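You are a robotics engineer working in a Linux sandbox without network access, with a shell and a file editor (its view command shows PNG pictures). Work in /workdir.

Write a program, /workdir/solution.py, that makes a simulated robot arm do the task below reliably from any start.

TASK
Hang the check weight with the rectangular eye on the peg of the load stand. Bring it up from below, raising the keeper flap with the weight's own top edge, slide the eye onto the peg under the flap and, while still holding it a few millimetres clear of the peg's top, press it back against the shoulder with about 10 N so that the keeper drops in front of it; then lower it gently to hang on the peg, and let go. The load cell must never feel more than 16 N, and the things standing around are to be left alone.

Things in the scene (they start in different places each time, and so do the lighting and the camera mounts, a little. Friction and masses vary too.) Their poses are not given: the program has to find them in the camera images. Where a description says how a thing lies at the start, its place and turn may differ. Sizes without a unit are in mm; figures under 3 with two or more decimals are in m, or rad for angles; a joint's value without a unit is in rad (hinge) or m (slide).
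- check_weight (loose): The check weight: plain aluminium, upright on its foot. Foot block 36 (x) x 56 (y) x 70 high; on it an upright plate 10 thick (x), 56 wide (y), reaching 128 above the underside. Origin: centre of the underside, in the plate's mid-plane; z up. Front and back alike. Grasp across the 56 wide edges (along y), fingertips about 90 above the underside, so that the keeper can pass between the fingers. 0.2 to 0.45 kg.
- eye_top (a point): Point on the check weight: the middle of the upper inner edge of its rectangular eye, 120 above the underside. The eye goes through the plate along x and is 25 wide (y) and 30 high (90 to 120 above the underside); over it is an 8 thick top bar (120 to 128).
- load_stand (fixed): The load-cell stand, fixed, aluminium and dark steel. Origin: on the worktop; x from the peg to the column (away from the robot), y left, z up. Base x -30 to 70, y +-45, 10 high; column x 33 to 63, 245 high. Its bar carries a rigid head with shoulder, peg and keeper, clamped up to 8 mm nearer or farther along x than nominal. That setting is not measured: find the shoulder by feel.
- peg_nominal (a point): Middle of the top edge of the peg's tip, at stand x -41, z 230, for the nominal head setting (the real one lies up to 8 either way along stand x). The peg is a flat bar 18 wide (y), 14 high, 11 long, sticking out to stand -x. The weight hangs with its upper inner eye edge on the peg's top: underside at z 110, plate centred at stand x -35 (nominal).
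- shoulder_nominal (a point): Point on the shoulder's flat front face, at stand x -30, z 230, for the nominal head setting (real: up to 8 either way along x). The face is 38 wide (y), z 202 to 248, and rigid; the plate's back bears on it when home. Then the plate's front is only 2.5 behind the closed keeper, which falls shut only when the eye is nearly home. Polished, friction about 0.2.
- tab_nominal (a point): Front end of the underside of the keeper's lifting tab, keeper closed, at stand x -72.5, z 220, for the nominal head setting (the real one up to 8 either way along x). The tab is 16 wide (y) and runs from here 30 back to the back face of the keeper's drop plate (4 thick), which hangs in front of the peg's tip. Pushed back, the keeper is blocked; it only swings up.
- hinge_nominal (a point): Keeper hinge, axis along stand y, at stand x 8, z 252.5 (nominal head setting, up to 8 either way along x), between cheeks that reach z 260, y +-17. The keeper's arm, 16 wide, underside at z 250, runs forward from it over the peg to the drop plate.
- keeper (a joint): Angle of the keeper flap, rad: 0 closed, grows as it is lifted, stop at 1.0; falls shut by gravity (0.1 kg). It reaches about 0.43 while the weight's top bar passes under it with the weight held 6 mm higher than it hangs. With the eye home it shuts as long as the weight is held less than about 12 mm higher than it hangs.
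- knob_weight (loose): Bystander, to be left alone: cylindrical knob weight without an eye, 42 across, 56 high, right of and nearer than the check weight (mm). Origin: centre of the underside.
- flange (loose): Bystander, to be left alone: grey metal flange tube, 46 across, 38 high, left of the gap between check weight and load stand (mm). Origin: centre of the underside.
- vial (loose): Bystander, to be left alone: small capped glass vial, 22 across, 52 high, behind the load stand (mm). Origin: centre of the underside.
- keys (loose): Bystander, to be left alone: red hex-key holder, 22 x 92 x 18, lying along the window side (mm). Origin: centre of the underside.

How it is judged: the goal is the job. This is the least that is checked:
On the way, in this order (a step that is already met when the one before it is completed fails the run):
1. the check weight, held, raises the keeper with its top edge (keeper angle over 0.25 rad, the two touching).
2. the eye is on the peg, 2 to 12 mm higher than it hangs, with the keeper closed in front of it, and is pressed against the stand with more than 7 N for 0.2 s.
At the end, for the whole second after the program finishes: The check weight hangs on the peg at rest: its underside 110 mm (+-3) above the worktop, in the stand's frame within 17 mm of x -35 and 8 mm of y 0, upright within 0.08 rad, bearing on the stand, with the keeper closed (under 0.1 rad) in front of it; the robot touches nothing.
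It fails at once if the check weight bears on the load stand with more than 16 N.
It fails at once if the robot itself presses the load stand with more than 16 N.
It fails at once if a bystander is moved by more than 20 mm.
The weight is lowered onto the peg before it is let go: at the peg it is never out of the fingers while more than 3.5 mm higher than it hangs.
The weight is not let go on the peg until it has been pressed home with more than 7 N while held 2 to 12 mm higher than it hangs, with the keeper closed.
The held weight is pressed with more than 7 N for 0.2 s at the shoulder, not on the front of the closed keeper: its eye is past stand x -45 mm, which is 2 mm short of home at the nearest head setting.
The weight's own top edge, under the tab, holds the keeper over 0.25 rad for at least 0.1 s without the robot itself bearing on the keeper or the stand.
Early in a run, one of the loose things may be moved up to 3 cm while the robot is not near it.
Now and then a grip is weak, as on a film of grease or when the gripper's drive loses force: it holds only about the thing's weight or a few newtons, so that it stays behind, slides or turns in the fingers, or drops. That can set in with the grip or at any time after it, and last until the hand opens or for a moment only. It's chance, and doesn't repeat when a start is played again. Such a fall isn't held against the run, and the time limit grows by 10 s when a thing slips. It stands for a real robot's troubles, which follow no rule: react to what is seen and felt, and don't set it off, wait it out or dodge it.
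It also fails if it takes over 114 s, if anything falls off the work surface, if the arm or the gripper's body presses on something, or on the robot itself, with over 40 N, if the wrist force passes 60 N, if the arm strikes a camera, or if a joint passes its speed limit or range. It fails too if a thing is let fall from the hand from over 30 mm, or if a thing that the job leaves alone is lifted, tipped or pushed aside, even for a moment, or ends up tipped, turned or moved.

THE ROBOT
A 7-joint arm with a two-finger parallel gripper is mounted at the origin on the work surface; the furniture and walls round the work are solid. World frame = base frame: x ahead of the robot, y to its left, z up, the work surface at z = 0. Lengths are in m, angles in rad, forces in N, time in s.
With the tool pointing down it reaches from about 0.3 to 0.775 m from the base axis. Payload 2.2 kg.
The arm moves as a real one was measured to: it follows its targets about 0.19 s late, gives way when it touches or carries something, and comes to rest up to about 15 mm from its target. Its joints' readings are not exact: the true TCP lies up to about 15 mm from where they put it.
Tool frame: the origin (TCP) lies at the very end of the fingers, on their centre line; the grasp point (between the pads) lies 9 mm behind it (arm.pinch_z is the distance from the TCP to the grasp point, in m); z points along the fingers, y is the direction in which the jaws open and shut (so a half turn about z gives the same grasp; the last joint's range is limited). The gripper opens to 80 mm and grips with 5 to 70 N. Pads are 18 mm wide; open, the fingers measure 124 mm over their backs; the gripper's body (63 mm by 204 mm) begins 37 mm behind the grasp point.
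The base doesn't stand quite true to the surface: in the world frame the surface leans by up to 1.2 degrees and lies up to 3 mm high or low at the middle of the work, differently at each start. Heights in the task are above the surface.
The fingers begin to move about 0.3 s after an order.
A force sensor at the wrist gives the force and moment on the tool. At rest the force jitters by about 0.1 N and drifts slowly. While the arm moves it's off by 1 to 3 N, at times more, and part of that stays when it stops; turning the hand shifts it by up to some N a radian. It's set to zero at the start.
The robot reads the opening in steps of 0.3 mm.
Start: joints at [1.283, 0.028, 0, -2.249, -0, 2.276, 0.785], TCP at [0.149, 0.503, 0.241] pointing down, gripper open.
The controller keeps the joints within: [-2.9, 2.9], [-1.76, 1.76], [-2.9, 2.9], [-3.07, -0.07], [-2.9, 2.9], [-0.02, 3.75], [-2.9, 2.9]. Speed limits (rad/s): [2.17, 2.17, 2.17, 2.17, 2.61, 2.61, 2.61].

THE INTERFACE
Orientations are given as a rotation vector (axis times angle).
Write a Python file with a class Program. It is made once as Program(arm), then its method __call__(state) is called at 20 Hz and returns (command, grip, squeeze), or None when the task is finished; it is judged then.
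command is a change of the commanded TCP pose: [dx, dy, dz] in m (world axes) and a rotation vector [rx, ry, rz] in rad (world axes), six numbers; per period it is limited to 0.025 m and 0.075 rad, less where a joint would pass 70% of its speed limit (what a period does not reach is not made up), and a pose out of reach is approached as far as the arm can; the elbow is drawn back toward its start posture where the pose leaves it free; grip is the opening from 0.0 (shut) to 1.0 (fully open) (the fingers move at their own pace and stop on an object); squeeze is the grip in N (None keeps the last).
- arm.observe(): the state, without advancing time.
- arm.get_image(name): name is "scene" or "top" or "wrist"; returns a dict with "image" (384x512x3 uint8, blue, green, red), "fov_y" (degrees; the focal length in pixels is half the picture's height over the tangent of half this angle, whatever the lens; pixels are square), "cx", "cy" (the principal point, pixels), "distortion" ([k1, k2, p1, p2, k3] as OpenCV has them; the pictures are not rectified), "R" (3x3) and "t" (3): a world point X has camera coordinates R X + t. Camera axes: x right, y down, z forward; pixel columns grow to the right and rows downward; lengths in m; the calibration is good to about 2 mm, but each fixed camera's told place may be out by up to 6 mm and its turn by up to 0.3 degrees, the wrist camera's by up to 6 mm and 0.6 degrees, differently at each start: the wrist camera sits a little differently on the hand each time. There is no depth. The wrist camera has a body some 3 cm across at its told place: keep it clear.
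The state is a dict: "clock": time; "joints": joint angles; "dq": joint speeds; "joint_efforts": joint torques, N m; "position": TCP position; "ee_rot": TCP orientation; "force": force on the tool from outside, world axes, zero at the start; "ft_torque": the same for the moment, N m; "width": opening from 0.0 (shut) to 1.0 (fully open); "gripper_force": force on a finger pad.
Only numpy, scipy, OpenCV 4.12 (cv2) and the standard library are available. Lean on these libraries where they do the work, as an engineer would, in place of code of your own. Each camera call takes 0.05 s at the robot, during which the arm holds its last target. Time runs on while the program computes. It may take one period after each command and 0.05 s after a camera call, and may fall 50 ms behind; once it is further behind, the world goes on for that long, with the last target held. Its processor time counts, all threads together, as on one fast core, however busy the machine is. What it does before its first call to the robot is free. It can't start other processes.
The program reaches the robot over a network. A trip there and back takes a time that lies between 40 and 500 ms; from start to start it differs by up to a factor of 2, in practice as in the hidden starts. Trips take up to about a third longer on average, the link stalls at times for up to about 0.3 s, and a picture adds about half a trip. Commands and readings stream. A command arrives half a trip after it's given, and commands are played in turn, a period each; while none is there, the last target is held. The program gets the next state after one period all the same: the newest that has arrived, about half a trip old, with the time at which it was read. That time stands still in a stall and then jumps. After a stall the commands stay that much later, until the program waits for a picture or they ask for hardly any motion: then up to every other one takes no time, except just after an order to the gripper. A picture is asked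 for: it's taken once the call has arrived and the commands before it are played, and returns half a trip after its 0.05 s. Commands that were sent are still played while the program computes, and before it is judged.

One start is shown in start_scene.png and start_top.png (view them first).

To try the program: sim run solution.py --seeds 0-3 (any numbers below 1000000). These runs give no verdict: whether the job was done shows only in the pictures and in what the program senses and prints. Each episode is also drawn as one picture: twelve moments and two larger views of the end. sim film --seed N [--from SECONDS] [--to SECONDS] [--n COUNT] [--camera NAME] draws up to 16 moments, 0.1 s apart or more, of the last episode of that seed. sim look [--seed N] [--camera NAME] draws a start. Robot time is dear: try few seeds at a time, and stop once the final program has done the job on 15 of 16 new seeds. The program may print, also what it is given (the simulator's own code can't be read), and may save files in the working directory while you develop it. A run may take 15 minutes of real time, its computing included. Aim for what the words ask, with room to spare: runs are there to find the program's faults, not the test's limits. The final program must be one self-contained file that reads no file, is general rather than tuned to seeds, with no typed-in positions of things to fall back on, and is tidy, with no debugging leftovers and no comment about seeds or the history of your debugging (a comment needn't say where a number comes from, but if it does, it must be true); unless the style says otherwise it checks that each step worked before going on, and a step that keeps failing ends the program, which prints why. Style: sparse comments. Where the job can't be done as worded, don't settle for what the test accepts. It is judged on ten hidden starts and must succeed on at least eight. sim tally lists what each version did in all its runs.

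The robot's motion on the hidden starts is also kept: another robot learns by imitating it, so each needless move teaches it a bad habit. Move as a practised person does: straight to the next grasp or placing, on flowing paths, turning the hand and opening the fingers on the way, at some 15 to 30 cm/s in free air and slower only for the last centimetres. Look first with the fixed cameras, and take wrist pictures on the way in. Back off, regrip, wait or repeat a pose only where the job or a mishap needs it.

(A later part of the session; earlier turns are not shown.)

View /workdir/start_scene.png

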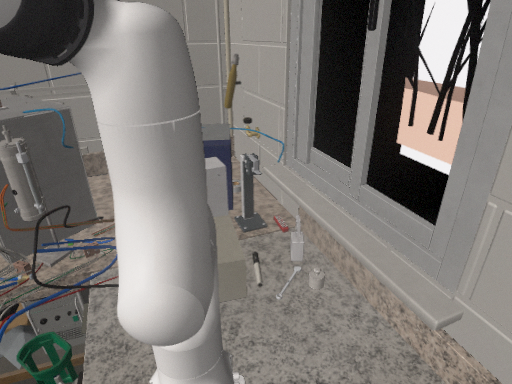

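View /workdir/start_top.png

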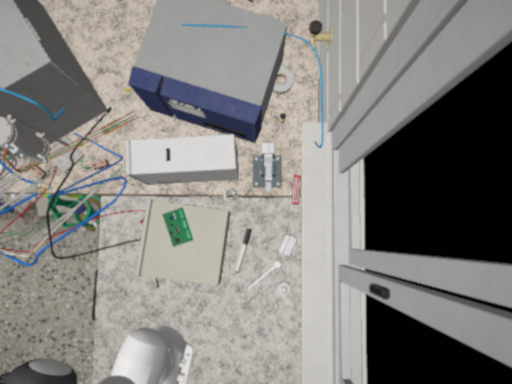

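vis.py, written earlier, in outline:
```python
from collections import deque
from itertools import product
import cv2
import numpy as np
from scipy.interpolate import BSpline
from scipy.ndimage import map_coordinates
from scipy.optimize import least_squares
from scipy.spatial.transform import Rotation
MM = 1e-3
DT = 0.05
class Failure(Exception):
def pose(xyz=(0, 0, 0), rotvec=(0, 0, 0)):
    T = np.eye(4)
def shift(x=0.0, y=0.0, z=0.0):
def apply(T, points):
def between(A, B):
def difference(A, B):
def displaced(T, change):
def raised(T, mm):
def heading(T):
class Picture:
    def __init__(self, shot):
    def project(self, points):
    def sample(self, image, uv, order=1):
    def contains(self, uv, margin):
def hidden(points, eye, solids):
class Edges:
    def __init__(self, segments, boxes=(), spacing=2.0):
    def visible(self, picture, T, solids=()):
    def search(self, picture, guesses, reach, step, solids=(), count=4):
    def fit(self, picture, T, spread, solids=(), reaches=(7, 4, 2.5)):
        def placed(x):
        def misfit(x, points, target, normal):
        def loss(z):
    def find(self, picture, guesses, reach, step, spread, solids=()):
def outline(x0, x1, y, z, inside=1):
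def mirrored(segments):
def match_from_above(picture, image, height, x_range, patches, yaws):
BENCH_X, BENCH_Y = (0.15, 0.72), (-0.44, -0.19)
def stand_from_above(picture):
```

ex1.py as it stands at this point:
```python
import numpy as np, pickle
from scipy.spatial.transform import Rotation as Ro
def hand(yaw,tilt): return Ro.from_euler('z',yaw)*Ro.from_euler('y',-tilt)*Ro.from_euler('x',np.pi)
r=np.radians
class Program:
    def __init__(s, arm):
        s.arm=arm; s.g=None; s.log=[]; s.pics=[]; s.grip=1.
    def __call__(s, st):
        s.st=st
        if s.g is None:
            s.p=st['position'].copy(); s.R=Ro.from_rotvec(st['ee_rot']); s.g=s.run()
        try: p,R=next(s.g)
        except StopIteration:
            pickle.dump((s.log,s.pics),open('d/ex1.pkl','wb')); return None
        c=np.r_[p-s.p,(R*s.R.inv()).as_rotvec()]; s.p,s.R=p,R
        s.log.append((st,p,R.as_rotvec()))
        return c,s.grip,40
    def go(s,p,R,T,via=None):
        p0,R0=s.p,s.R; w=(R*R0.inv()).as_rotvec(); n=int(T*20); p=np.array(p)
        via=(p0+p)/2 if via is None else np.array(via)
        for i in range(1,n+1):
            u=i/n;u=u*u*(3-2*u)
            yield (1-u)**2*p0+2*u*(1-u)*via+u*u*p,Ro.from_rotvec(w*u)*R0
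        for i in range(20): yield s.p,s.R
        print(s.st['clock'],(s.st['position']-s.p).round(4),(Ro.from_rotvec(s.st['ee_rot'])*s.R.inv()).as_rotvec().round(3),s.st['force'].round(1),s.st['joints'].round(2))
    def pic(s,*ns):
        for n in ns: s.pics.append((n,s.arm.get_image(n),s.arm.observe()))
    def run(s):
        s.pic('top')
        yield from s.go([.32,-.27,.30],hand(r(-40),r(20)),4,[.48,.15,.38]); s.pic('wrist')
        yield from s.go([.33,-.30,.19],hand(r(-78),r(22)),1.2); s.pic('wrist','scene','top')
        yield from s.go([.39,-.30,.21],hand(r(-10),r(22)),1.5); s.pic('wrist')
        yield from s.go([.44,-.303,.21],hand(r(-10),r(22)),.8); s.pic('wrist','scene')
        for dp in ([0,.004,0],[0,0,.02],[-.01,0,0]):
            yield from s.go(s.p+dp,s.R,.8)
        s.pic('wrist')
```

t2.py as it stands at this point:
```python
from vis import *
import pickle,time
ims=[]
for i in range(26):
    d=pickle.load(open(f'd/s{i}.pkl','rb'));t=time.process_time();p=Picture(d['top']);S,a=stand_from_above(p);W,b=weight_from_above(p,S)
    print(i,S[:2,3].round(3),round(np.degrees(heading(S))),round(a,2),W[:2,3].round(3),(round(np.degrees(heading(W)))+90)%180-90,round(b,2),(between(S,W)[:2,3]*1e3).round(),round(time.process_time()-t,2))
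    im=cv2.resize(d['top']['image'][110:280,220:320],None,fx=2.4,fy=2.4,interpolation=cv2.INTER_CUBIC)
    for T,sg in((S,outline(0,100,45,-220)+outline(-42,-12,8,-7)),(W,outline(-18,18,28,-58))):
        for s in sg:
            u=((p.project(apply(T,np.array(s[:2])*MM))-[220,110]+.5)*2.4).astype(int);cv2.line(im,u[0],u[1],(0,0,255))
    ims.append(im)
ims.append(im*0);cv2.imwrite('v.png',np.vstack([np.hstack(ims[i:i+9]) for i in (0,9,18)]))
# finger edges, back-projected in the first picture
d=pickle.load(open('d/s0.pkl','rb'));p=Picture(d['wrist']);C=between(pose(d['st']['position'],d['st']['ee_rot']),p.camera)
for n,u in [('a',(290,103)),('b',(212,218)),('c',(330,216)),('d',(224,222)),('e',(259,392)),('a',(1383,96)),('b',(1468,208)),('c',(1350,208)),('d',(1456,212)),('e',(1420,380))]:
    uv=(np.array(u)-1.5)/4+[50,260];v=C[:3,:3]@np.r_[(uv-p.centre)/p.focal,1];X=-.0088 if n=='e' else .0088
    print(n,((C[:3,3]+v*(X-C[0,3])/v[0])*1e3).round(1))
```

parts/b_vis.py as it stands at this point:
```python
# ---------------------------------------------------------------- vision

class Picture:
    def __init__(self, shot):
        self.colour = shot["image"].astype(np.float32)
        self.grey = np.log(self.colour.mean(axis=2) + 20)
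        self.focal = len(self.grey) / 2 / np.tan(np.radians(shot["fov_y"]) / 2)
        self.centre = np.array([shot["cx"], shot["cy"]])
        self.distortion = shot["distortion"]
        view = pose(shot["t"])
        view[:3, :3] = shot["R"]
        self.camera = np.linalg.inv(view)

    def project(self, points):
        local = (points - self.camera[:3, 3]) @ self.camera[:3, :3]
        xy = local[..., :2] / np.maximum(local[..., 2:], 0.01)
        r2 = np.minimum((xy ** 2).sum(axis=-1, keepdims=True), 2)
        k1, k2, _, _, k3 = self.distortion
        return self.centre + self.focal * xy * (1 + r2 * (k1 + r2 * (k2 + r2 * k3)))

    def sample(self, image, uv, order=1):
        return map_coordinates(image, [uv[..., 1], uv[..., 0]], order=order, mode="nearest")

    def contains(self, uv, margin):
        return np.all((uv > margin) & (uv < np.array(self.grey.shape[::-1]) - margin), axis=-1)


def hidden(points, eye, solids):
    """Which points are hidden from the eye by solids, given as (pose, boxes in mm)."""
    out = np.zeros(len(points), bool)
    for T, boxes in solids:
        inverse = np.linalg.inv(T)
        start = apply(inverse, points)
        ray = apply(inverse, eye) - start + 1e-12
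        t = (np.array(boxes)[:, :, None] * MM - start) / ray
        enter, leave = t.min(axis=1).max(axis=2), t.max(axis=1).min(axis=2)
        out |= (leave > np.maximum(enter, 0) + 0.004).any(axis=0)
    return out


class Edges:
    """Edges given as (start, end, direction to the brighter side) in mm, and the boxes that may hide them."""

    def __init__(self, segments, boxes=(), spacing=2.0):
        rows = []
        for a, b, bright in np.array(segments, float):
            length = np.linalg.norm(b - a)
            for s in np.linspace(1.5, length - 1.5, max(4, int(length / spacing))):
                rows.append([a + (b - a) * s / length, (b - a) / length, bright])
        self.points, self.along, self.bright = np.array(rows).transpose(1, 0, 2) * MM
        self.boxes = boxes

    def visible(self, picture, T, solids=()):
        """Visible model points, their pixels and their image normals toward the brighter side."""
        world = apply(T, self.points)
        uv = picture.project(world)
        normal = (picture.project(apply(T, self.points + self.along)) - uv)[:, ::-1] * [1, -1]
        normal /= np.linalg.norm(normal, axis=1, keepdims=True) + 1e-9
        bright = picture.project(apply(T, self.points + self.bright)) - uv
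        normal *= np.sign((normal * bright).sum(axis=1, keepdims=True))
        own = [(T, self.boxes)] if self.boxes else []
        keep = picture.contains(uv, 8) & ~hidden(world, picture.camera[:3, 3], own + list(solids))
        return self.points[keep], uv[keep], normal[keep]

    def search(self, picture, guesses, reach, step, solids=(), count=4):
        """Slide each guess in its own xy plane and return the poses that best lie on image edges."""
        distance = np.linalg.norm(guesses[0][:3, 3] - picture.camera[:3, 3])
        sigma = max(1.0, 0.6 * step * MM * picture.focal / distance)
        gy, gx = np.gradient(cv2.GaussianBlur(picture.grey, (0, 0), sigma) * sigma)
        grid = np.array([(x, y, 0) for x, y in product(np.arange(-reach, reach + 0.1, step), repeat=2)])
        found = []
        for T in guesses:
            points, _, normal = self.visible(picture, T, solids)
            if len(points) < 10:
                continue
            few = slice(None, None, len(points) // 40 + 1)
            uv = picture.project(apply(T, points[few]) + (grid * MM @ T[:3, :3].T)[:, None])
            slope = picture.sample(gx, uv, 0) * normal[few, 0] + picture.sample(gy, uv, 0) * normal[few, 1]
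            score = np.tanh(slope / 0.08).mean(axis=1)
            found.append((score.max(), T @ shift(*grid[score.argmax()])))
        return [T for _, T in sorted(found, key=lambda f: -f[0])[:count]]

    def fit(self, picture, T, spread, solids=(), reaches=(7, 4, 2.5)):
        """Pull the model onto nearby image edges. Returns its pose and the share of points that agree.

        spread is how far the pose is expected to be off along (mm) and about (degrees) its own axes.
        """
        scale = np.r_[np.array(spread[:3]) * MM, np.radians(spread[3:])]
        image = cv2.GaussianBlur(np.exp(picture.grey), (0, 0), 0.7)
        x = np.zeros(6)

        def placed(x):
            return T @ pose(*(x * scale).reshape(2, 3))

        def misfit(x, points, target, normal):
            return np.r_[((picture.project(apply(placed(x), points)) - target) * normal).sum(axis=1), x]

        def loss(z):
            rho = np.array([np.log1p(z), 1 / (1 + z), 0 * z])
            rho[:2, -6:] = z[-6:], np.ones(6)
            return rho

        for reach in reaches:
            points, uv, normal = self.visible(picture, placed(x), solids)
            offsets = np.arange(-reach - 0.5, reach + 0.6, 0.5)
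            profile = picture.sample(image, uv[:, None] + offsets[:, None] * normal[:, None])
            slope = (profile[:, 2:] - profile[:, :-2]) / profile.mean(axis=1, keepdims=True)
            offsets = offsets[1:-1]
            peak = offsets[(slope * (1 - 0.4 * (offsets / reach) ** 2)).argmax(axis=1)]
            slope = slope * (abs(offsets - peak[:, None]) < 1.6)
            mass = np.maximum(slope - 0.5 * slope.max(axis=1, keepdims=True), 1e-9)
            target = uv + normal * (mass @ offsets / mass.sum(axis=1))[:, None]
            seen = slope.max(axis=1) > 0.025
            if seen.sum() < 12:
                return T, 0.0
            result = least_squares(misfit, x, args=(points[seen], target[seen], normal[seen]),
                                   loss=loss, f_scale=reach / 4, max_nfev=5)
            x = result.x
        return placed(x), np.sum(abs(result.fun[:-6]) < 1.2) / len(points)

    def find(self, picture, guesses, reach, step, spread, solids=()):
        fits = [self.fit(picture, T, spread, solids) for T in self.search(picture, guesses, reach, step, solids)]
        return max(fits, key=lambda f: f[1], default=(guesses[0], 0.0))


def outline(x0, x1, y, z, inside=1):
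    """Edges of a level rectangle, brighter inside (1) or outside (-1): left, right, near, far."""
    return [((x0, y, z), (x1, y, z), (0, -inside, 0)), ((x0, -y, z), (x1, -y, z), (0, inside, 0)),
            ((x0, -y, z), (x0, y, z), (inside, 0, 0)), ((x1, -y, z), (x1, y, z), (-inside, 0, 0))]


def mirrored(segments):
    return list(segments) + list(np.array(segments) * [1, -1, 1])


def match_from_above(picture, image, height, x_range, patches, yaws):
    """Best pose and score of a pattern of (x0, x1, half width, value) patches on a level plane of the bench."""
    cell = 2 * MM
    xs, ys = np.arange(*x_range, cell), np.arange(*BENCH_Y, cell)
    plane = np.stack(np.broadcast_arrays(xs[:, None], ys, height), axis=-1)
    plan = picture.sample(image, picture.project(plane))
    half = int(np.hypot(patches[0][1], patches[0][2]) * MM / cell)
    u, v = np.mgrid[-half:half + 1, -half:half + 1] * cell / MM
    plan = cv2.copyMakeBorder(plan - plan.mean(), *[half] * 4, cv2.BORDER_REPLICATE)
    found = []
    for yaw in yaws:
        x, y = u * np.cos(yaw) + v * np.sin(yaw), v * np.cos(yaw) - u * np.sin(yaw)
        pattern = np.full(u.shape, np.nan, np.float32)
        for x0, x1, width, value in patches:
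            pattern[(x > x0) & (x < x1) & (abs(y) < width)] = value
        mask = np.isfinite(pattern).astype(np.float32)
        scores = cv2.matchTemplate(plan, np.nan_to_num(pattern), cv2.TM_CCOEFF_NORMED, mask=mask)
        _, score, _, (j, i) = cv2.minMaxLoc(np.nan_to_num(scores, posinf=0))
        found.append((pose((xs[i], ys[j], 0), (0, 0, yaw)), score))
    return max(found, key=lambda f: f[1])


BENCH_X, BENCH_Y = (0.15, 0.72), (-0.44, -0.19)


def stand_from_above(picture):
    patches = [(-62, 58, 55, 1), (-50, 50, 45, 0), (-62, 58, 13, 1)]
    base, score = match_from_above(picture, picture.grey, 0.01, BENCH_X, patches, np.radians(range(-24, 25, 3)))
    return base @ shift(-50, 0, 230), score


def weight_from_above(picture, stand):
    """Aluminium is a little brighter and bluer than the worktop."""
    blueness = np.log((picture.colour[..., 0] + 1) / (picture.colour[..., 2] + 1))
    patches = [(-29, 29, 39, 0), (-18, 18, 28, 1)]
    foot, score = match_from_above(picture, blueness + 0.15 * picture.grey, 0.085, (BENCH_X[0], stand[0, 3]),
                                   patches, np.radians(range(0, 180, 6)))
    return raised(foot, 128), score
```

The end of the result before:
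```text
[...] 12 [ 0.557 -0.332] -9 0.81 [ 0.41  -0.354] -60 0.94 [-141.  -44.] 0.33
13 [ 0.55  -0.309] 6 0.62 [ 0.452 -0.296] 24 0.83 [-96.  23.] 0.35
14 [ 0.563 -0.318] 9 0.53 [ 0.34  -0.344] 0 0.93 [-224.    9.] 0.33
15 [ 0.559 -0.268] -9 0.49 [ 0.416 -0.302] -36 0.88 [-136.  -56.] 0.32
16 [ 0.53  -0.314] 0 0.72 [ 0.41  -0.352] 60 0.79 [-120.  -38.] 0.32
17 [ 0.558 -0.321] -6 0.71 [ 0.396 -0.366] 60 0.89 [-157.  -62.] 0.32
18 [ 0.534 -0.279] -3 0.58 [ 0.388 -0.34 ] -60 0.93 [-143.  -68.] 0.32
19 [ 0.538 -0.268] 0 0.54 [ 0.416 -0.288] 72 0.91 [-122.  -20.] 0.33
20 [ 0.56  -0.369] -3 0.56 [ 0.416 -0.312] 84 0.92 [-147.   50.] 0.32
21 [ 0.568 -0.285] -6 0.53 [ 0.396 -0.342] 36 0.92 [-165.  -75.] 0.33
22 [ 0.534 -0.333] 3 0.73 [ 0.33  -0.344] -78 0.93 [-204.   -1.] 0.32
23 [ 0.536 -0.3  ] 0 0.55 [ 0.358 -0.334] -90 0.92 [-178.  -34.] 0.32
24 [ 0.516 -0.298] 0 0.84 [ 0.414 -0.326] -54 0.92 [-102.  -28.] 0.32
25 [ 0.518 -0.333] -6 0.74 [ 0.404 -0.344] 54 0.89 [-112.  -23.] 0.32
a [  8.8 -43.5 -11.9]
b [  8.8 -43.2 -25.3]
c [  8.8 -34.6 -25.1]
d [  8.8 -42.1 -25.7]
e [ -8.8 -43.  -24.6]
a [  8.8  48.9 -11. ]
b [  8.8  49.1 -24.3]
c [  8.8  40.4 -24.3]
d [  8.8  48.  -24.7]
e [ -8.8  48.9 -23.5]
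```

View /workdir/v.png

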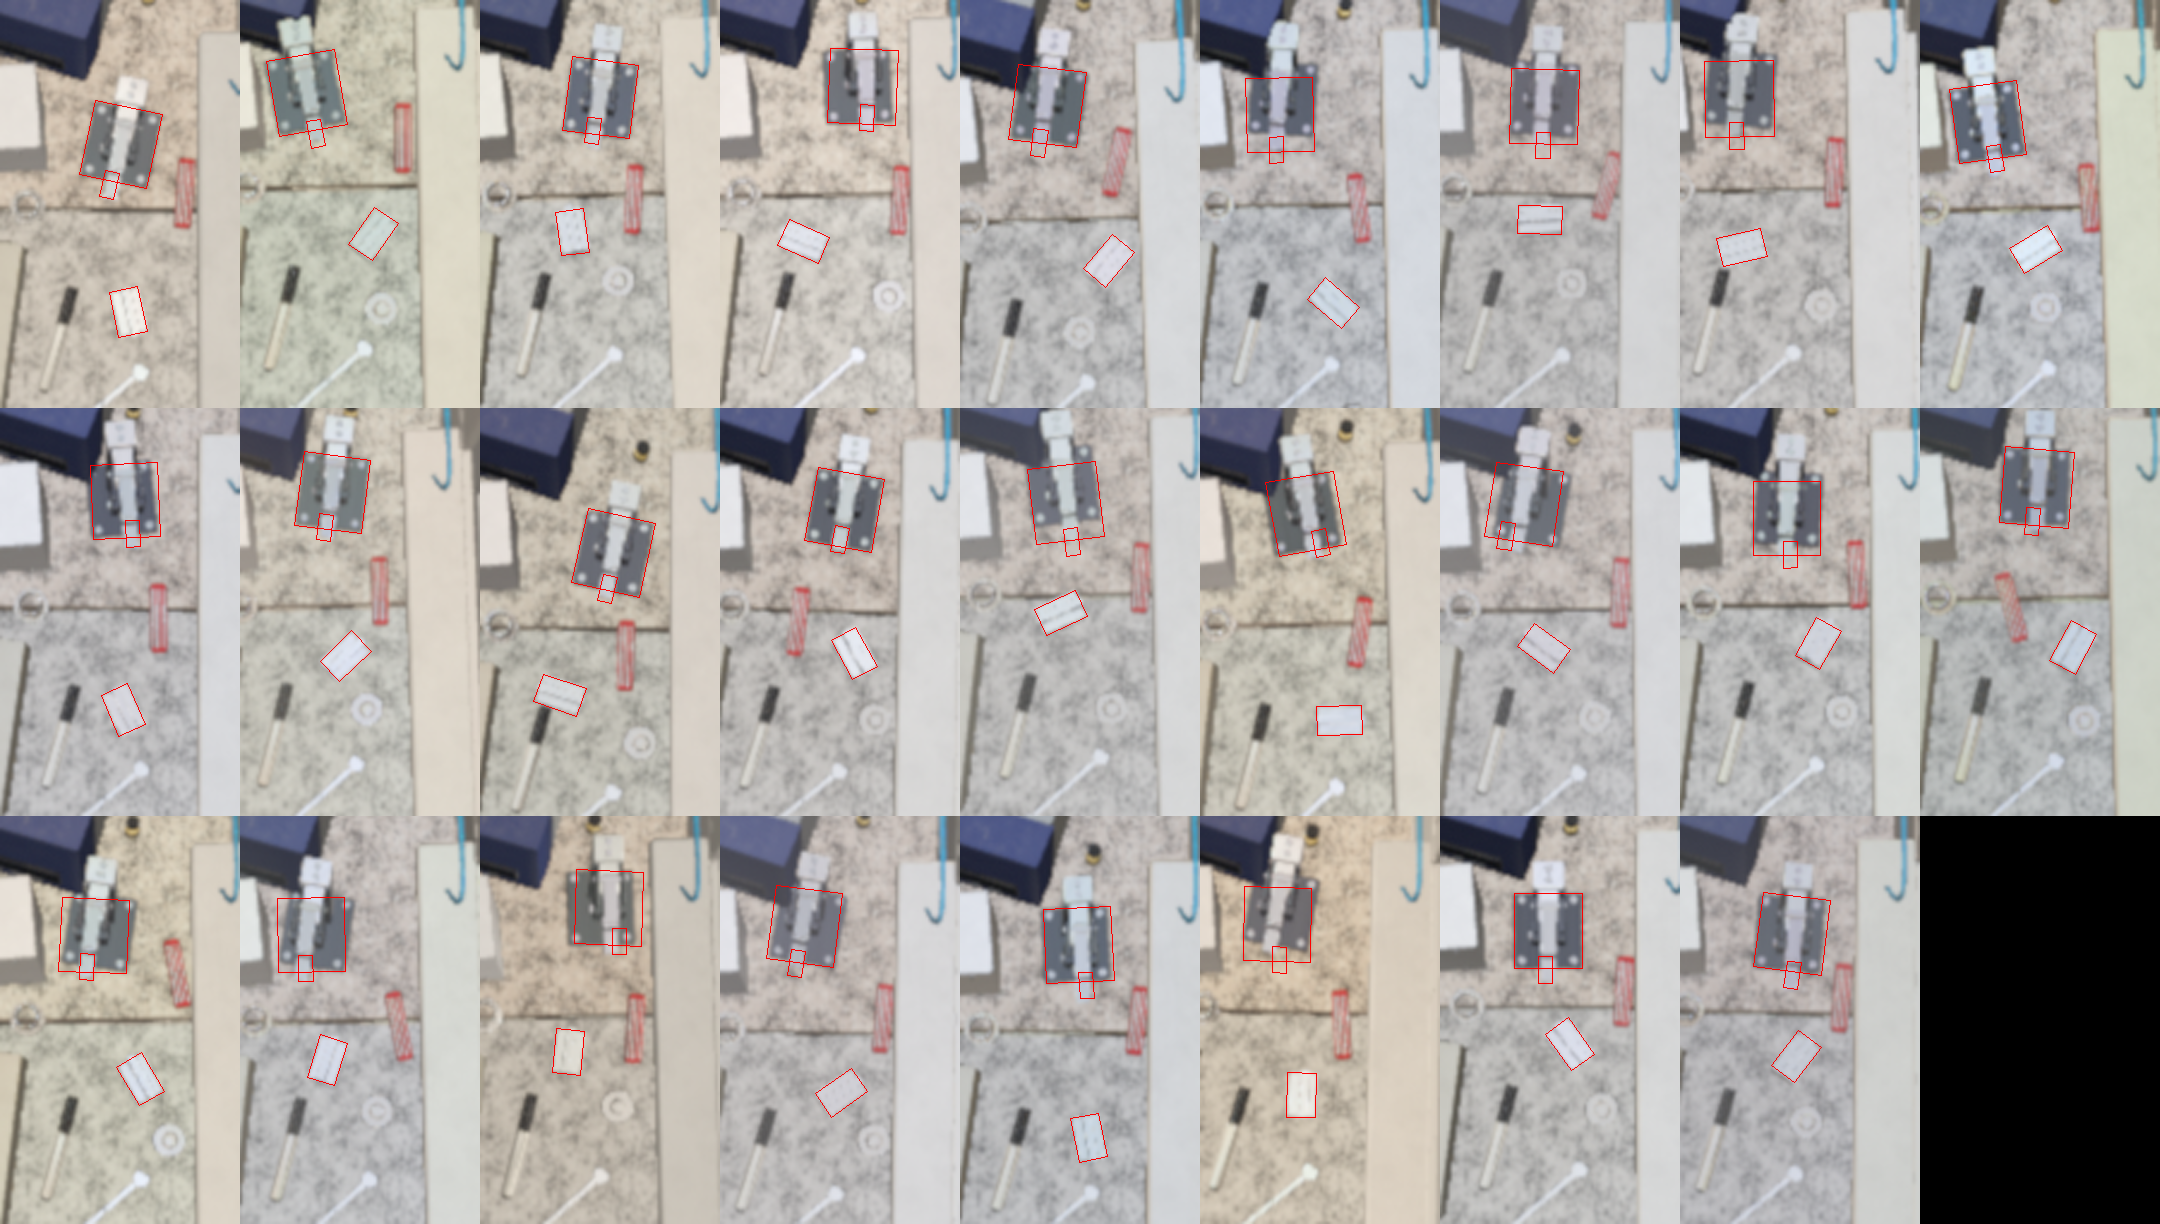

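```bash
cd /workdir; python3 - <<'E'
s=open('ex1.py').read().split("    def run(s):")[0].replace('ex1.pkl','ex2.pkl')
s+='''    def run(s):
        for g in (1,.5,0):
            s.grip=g
            for i in range(22 if g<1 else 1): yield s.p,s.R
            s.pic('wrist')
'''
open('ex2.py','w').write(s)
E
sim run ex2.py --seeds 0; cat > t3.py <<'E'
from vis import *
import pickle
l,P=pickle.load(open('d/ex2.pkl','rb'))
print([p[2]['width'] for p in P],[(x[0]['clock'],round(x[0]['width'],2)) for x in l[:24]])
cv2.imwrite('v.png',np.vstack([cv2.resize((255*(p[1]['image'][260:,50:480]/255)**.6).astype(np.uint8),None,fx=4,fy=4,interpolation=cv2.INTER_CUBIC) for p in P]))
F=Edges(mirrored([((8.8,46.2,-11.5),(8.8,46.2,-24.8),(0,1,0)),((8.8,46,-24.8),(8.8,37.5,-24.8),(0,0,-1)),((8.8,45.05,-25.2),(-8.8,45.95,-24),(0,1,0))]),spacing=1)
o=[]
for i in range(26):
    d=pickle.load(open(f'd/s{i}.pkl','rb'));p=Picture(d['wrist']);H=pose(d['st']['position'],d['st']['ee_rot'])
    T,q=F.find(p,[H@shift(z=z) for z in (-6,-3,0,3,6)],10,1,(5,5,5,.5,.5,.5));D=difference(between(H,T),np.eye(4));o.append(np.r_[D[:3]*1e3,np.degrees(D[3:]),q])
np.set_printoptions(precision=2,suppress=True);o=np.array(o);print(o,o.mean(0),o.std(0))
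E
python3 t3.py
```

View /workdir/v.png

```text
seed 0: ran (4.68 s)
  peaks (forces smoothed over 0.04 s; joint_speed as a share of its limit): {'wrist_N': 0.05, 'joint_speed': 0.0}
seed 0 drawn, picture: /workdir/pics/film_28_0.png
1 run
[0.9994285714285716, 0.4997142857142858, 0.006285714285714286] [(0.0, 1.0), (0.0, 1.0), (0.3583, 1.0), (0.4167, 1.0), (0.4667, 1.0), (0.5, 1.0), (0.5417, 1.0), (0.6167, 1.0), (0.6667, 1.0), (0.7083, 1.0), (0.75, 1.0), (0.8167, 1.0), (0.85, 0.99), (0.9167, 0.92), (0.95, 0.89), (1.0, 0.83), (1.0667, 0.74), (1.125, 0.67), (1.15, 0.64), (1.2083, 0.57), (1.2667, 0.52), (1.3167, 0.51), (1.35, 0.5), (1.4167, 0.5)]
[[ 0.02  2.58  0.2   0.34  0.17 -0.24  1.  ]
 [ 0.79 -3.16  1.02  0.26  0.19 -0.09  1.  ]
 [-1.27  1.3   2.54 -0.19  0.29  0.28  1.  ]
 [ 3.41  0.9  -0.32  0.21  0.1  -0.05  1.  ]
 [ 3.8   0.66  6.49  0.25  0.23 -0.22  1.  ]
 [ 6.65  2.    4.67 -0.05  0.24  0.26  1.  ]
 [ 2.99  2.4  -2.05  0.22  0.06 -0.12  1.  ]
 [ 2.95 -1.07  0.74  0.21  0.04 -0.13  1.  ]
 [ 1.63 -1.46  0.77 -0.18  0.18  0.36  1.  ]
 [ 2.76  2.85  0.46  0.01  0.4   0.08  1.  ]
 [-0.53 -2.85  4.56  0.29  0.27 -0.15  1.  ]
 [-1.55  2.01  3.68 -0.18  0.3   0.19  1.  ]
 [ 4.92  0.34 -1.41  0.16  0.08  0.09  1.  ]
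 [ 2.71  3.34 -0.53 -0.15  0.38  0.18  1.  ]
 [ 0.45  2.05  0.88  0.17  0.28 -0.    1.  ]
 [ 4.22 -4.37 -1.42  0.23 -0.08  0.12  1.  ]
 [ 0.19 -0.4  -1.15 -0.02  0.14  0.22  1.  ]
 [ 6.35 -0.38 -1.38 -0.16  0.2   0.39  1.  ]
 [-0.16  1.47 -2.02 -0.08  0.11  0.26  1.  ]
 [ 1.3  -2.23  1.89 -0.09  0.38  0.35  1.  ]
 [ 3.42  0.92 -0.12  0.2   0.07 -0.06  1.  ]
 [ 4.7   0.61  0.71 -0.07  0.3   0.11  1.  ]
 [ 0.6   1.23  3.72  0.12  0.35 -0.12  1.  ]
 [ 2.07  1.08 -2.62 -0.13  0.03  0.24  1.  ]
 [ 6.9  -3.6   4.15  0.28  0.25 -0.15  1.  ]
 [ 0.29 -2.73  1.31  0.37  0.28 -0.18  1.  ]] [2.29 0.13 0.95 0.08 0.2  0.06 1.  ] [2.36 2.14 2.35 0.18 0.12 0.19 0.  ]
```

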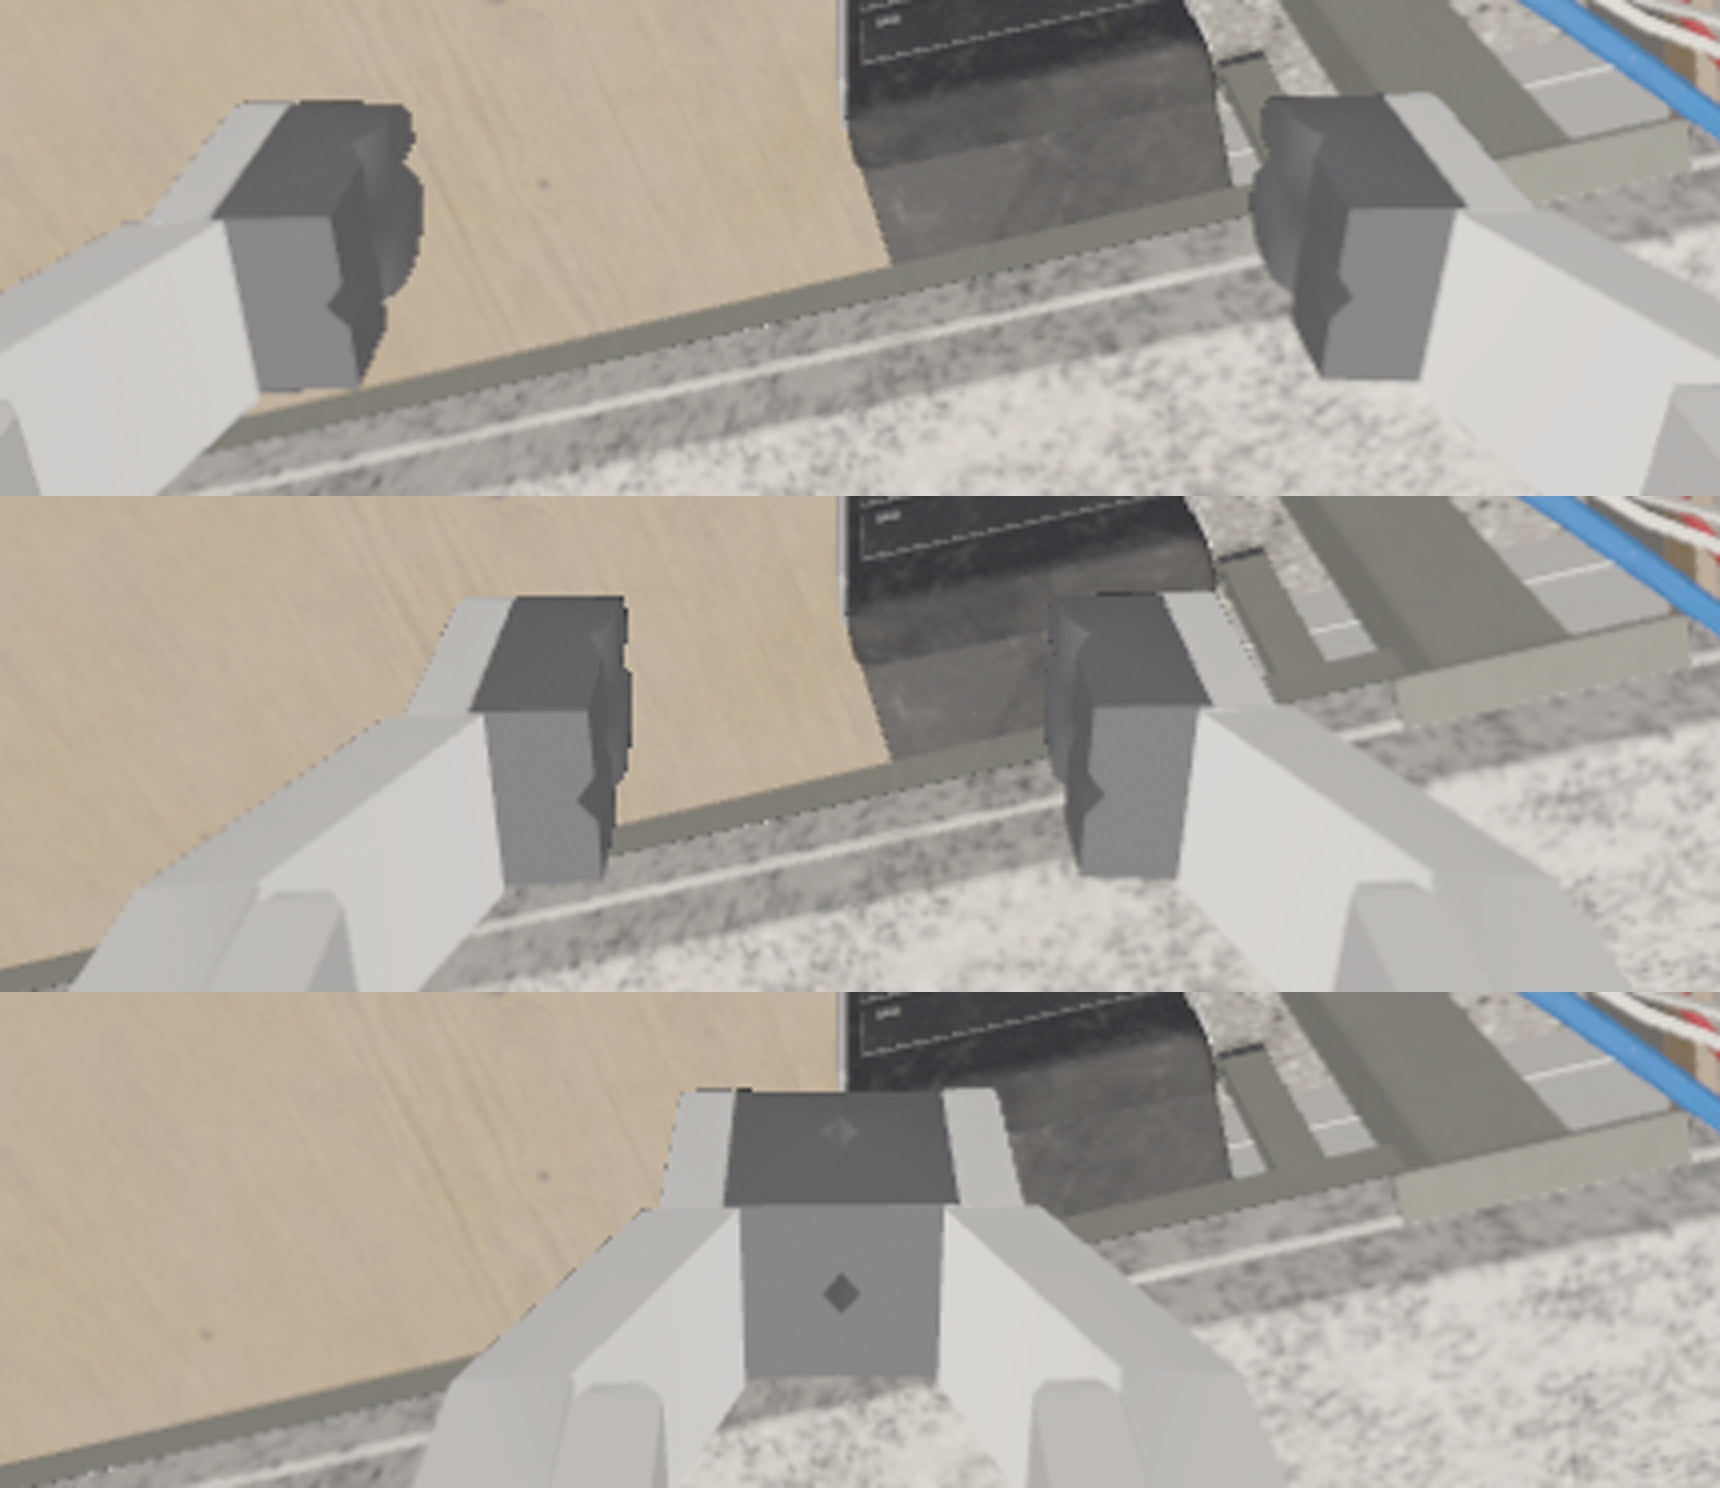

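```bash
cd /workdir; python3 - <<'E'
s=open('parts/b_vis.py').read()
s=s.replace('''def match_from_above''','''# Weight frame: origin in the middle of the plate's top face.
WEIGHT = Edges(
    outline(-5, 5, 28, 0) + outline(-17.5, -5, 27.5, -58) + outline(5, 17.5, 27.5, -58) + outline(-5, 5, 12.5, -38),
    [((-18, -28, -128), (18, 28, -58)), ((-5, -28, -58), (5, 28, -38)), ((-5, -28, -8), (5, 28, 0))]
    + mirrored([((-5, 12.5, -58), (5, 28, 0))]))

# Stand frame: origin where the peg's top meets the shoulder.
STAND_BOXES = [((-42.5, -8, -10), (-12.5, 8, -7)), ((-16.5, -8, -10), (-12.5, 8, 25)), ((-16.5, -8, 20), (38, 8, 25)),
               ((0, -19, -28), (46, 19, 18)), ((63, -15, -230), (93, 15, 15))]
BASE_SIDES = outline(10, 90, 45, -221, -1)[:2]
KEEPER_EDGES = outline(-42.5, -16.5, 8, -7) + outline(-16.5, 28, 8, 24.5)[:3]
STAND_FAR = Edges(outline(0, 100, 45, -220, -1) + outline(-15, 25, 9, 25)[:2], STAND_BOXES, spacing=3)
STAND_NEAR = Edges(
    KEEPER_EDGES + BASE_SIDES + mirrored([((0.5, 19, -27), (0.5, 19, 16), (0, 1, 0)),
                                          ((2, 19, 16.5), (22, 19, 16.5), (0, 1, 0))]), STAND_BOXES)
KEEPER = Edges(KEEPER_EDGES, STAND_BOXES)

# Tool frame, jaws fully open.
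FINGERTIPS = Edges(mirrored([((8.3, 49.05, -3.3), (8.3, 49.05, -17.6), (0, 1, 0)),
                             ((8.3, 48.5, -17.7), (8.3, 40, -17.7), (0, 0, -1)),
                             ((8.4, 47.7, -18.2), (-8.4, 47.7, -18.3), (0, 1, 0))]), spacing=1)


def finger_boxes(opening):
    y = opening / 2
    return mirrored([((-10, y - 1, -19), (10, y + 16, 1)), ((-12, y + 6, -46), (12, y + 26, -17))])


def match_from_above''',1)
s=s.replace('''    return base @ shift(-50, 0, 230), score
''','''    guesses = [base @ pose(rotvec=(0, 0, yaw)) @ shift(-50, 0, 230) for yaw in (-0.1, 0, 0.1)]
    return STAND_FAR.find(picture, guesses, 24, 2, (5, 5, 1, 1, 1, 4))
''').replace("base, score = match","base, _ = match").replace("range(-24, 25, 3)","range(-20, 21, 5)").replace("range(0, 180, 6)","range(0, 180, 9)")
open('parts/b_vis.py','w').write(s)
E
cat parts/a_geom.py parts/b_vis.py > vis.py; cat > t4.py <<'E'
from vis import *
import pickle,time
np.set_printoptions(precision=2,suppress=True,linewidth=150)
def sh(T): D=difference(T,np.eye(4));return np.r_[D[:3]*1e3,np.degrees(D[3:])]
L=[];prof=[];pt=[]
for i in range(26):
    d=pickle.load(open(f'd/s{i}.pkl','rb'));t=time.process_time();p=Picture(d['top']);S,a=stand_from_above(p);W,b=weight_from_above(p,S);L.append((S,W))
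    print(i,sh(S),round(a,2),round(b,2),round(time.process_time()-t,2))
    ys=np.arange(-.435,-.395,.001);X=np.stack(np.broadcast_arrays(np.linspace(.25,.45,40)[:,None],ys,.14),-1)
    y=ys[np.argmin(np.gradient(p.sample(p.grey,p.project(X)).mean(0)))]
    q=Picture(d['scene']);zs=np.arange(.09,.18,.001);X=np.stack(np.broadcast_arrays(np.linspace(.25,.4,40)[:,None],y,zs),-1)
    g=q.sample(q.grey,q.project(X)).mean(0);k=40+np.argmax(np.gradient(g)[40:75]);pt.append((y,zs[k]));prof.append(g[k-35:k+12:2])
print(np.mean(pt,0)*1e3,np.std(pt,0)*1e3,np.mean(prof,0))
pickle.dump(L,open('d/lay.pkl','wb'))
l,P=pickle.load(open('d/ex1.pkl','rb'));S,W=L[0];ims=[]
for k in (1,2,5,6,8):
    p=Picture(P[k][1]);st=P[k][2];H=pose(st['position'],st['ee_rot']);t=time.process_time()
    T,q=FINGERTIPS.find(p,[H@shift(z=z) for z in (-7,-2,3)],11,1,(5,5,5,.3,.3,.3));print('F',sh(between(H,T)),q,time.process_time()-t);p.camera=H@between(T,p.camera)
    im=cv2.resize(P[k][1]['image'],None,fx=3,fy=3,interpolation=cv2.INTER_CUBIC);so=[(H,finger_boxes(80))]
    for n,M,G,r in (('W',WEIGHT,W,45),('S',STAND_NEAR,S,24)):
        t=time.process_time();T,q=M.find(p,[G@pose((0,0,z),(0,0,a)) for a in (-.1,0,.1) for z in (-.008,.008)],r,2,(10,10,10,1.5,1.5,5),so);print(k,n,sh(T),round(q,2),round(time.process_time()-t,2))
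        for u in M.visible(p,T,so)[1]: cv2.circle(im,((u+.5)*3).astype(int),1,(0,0,255),-1)
    ims.append(im[:750,380:1080])
ims.append(ims[0]*0);cv2.imwrite('v.png',np.vstack([np.hstack(ims[:3]),np.hstack(ims[3:])]))
E
OPENBLAS_NUM_THREADS=1 python3 t4.py
```

View /workdir/v.png

```text
0 [ 506.58 -312.38  230.17    0.38   -0.43  -10.38] 0.96 0.92 0.45
1 [ 540.04 -277.26  230.01    0.24   -0.07   10.47] 0.94 0.9 0.43
2 [ 552.56 -330.72  230.08    0.7    -0.17   -8.83] 0.95 0.88 0.45
3 [ 561.48 -358.68  230.1     0.06   -0.3     1.57] 0.96 0.93 0.44
4 [ 566.19 -294.18  229.96   -0.19    0.1   -10.08] 0.88 0.89 0.45
5 [ 562.01 -287.88  229.99    0.96   -0.15   -4.86] 0.89 0.93 0.43
6 [ 544.88 -314.32  230.04   -0.05   -0.36   -2.26] 0.89 0.89 0.44
7 [ 544.61 -282.04  230.09    0.72   -1.72   -5.16] 0.9 0.89 0.46
8 [ 533.55 -282.83  230.     -0.12   -0.08    6.44] 0.94 0.87 0.43
9 [ 572.07 -318.16  229.96   -0.41   -0.02    6.22] 0.86 0.91 0.42
10 [ 571.08 -317.54  230.      0.62   -0.11   -8.34] 0.92 0.92 0.41
11 [ 509.5  -333.8   230.04   -0.49   -0.1   -10.85] 0.96 0.9 0.43
12 [ 555.87 -331.4   230.04   -0.25   -0.2    -7.74] 0.92 0.93 0.39
13 [ 572.16 -306.68  230.1     0.48   -0.21    6.33] 0.86 0.82 0.41
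14 [ 561.56 -309.02  230.03   -0.49   -0.17    8.37] 0.88 0.93 0.42
15 [ 555.83 -281.7   229.99    1.02   -0.17  -10.35] 0.87 0.88 0.44
16 [ 543.21 -310.41  230.05   -0.58   -0.08   -3.7 ] 0.89 0.79 0.47
17 [ 559.04 -323.93  230.      1.02   -0.09   -4.  ] 0.93 0.88 0.46
18 [ 536.45 -282.86  230.05    0.28   -0.82   -8.67] 0.91 0.93 0.44
19 [ 540.09 -269.69  230.12    0.53   -0.81   -8.61] 0.91 0.91 0.37
20 [ 558.75 -357.35  230.12   -0.62   -0.31   -0.05] 0.96 0.92 0.43
21 [ 567.64 -285.94  230.07   -0.32   -0.13   -9.47] 0.84 0.92 0.46
22 [ 532.9  -327.65  230.07   -0.23   -0.38    3.16] 0.98 0.93 0.39
23 [ 555.43 -294.33  230.03   -0.61   -0.28   -9.11] 0.86 0.92 0.45
24 [ 514.57 -300.71  230.13    0.81   -0.45    0.58] 0.96 0.92 0.45
25 [ 518.57 -329.39  229.97   -0.54    0.06   -3.3 ] 0.97 0.89 0.44
[-409.54  150.31] [4.17 8.26] [4.66 4.66 4.66 4.65 4.65 4.65 4.68 4.73 4.77 4.79 4.8  4.81 4.83 4.84 4.85 4.87 4.92 5.01 5.13 5.22 5.28 5.31 5.33 5.34]
F [-3.35  2.54 -2.8   0.3  -0.02 -0.27] 1.0 0.07570889199999975
1 W [ 338.45 -357.55  127.99   -0.13   -0.03  103.85] 1.0 0.22
1 S [ 505.96 -319.07  235.76   -0.42   -0.57  -10.87] 0.96 0.14
F [-3.18  2.66 -2.84  0.3  -0.02 -0.27] 1.0 0.08445637500000025
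2 W [ 341.24 -353.3   128.24    0.19   -0.25  104.19] 0.88 0.22
2 S [ 529.39 -320.82  234.43    0.39   -0.53  -10.37] 1.0 0.13
F [-3.15  2.55 -2.81  0.29 -0.01 -0.27] 1.0 0.08337744900000033
5 W [ 339.56 -355.18  129.56    0.09   -0.69  104.25] 0.94 0.23
5 S [ 508.15 -316.2   234.51   -0.25   -1.02  -10.4 ] 0.95 0.11
F [-3.17  2.61 -2.83  0.29 -0.01 -0.27] 1.0 0.06399791599999993
6 W [ 337.05 -356.24  126.93   -0.29   -0.47  103.72] 0.88 0.18
6 S [ 506.96 -316.88  235.84   -0.18   -0.03  -10.53] 0.92 0.12
F [-3.18  2.62 -2.83  0.29 -0.01 -0.27] 1.0 0.0643695909999984
8 W [ 336.61 -356.54  126.54   -0.15   -0.21  103.75] 0.85 0.18
8 S [ 506.55 -317.21  235.82   -0.25    0.05  -10.52] 0.94 0.13
```

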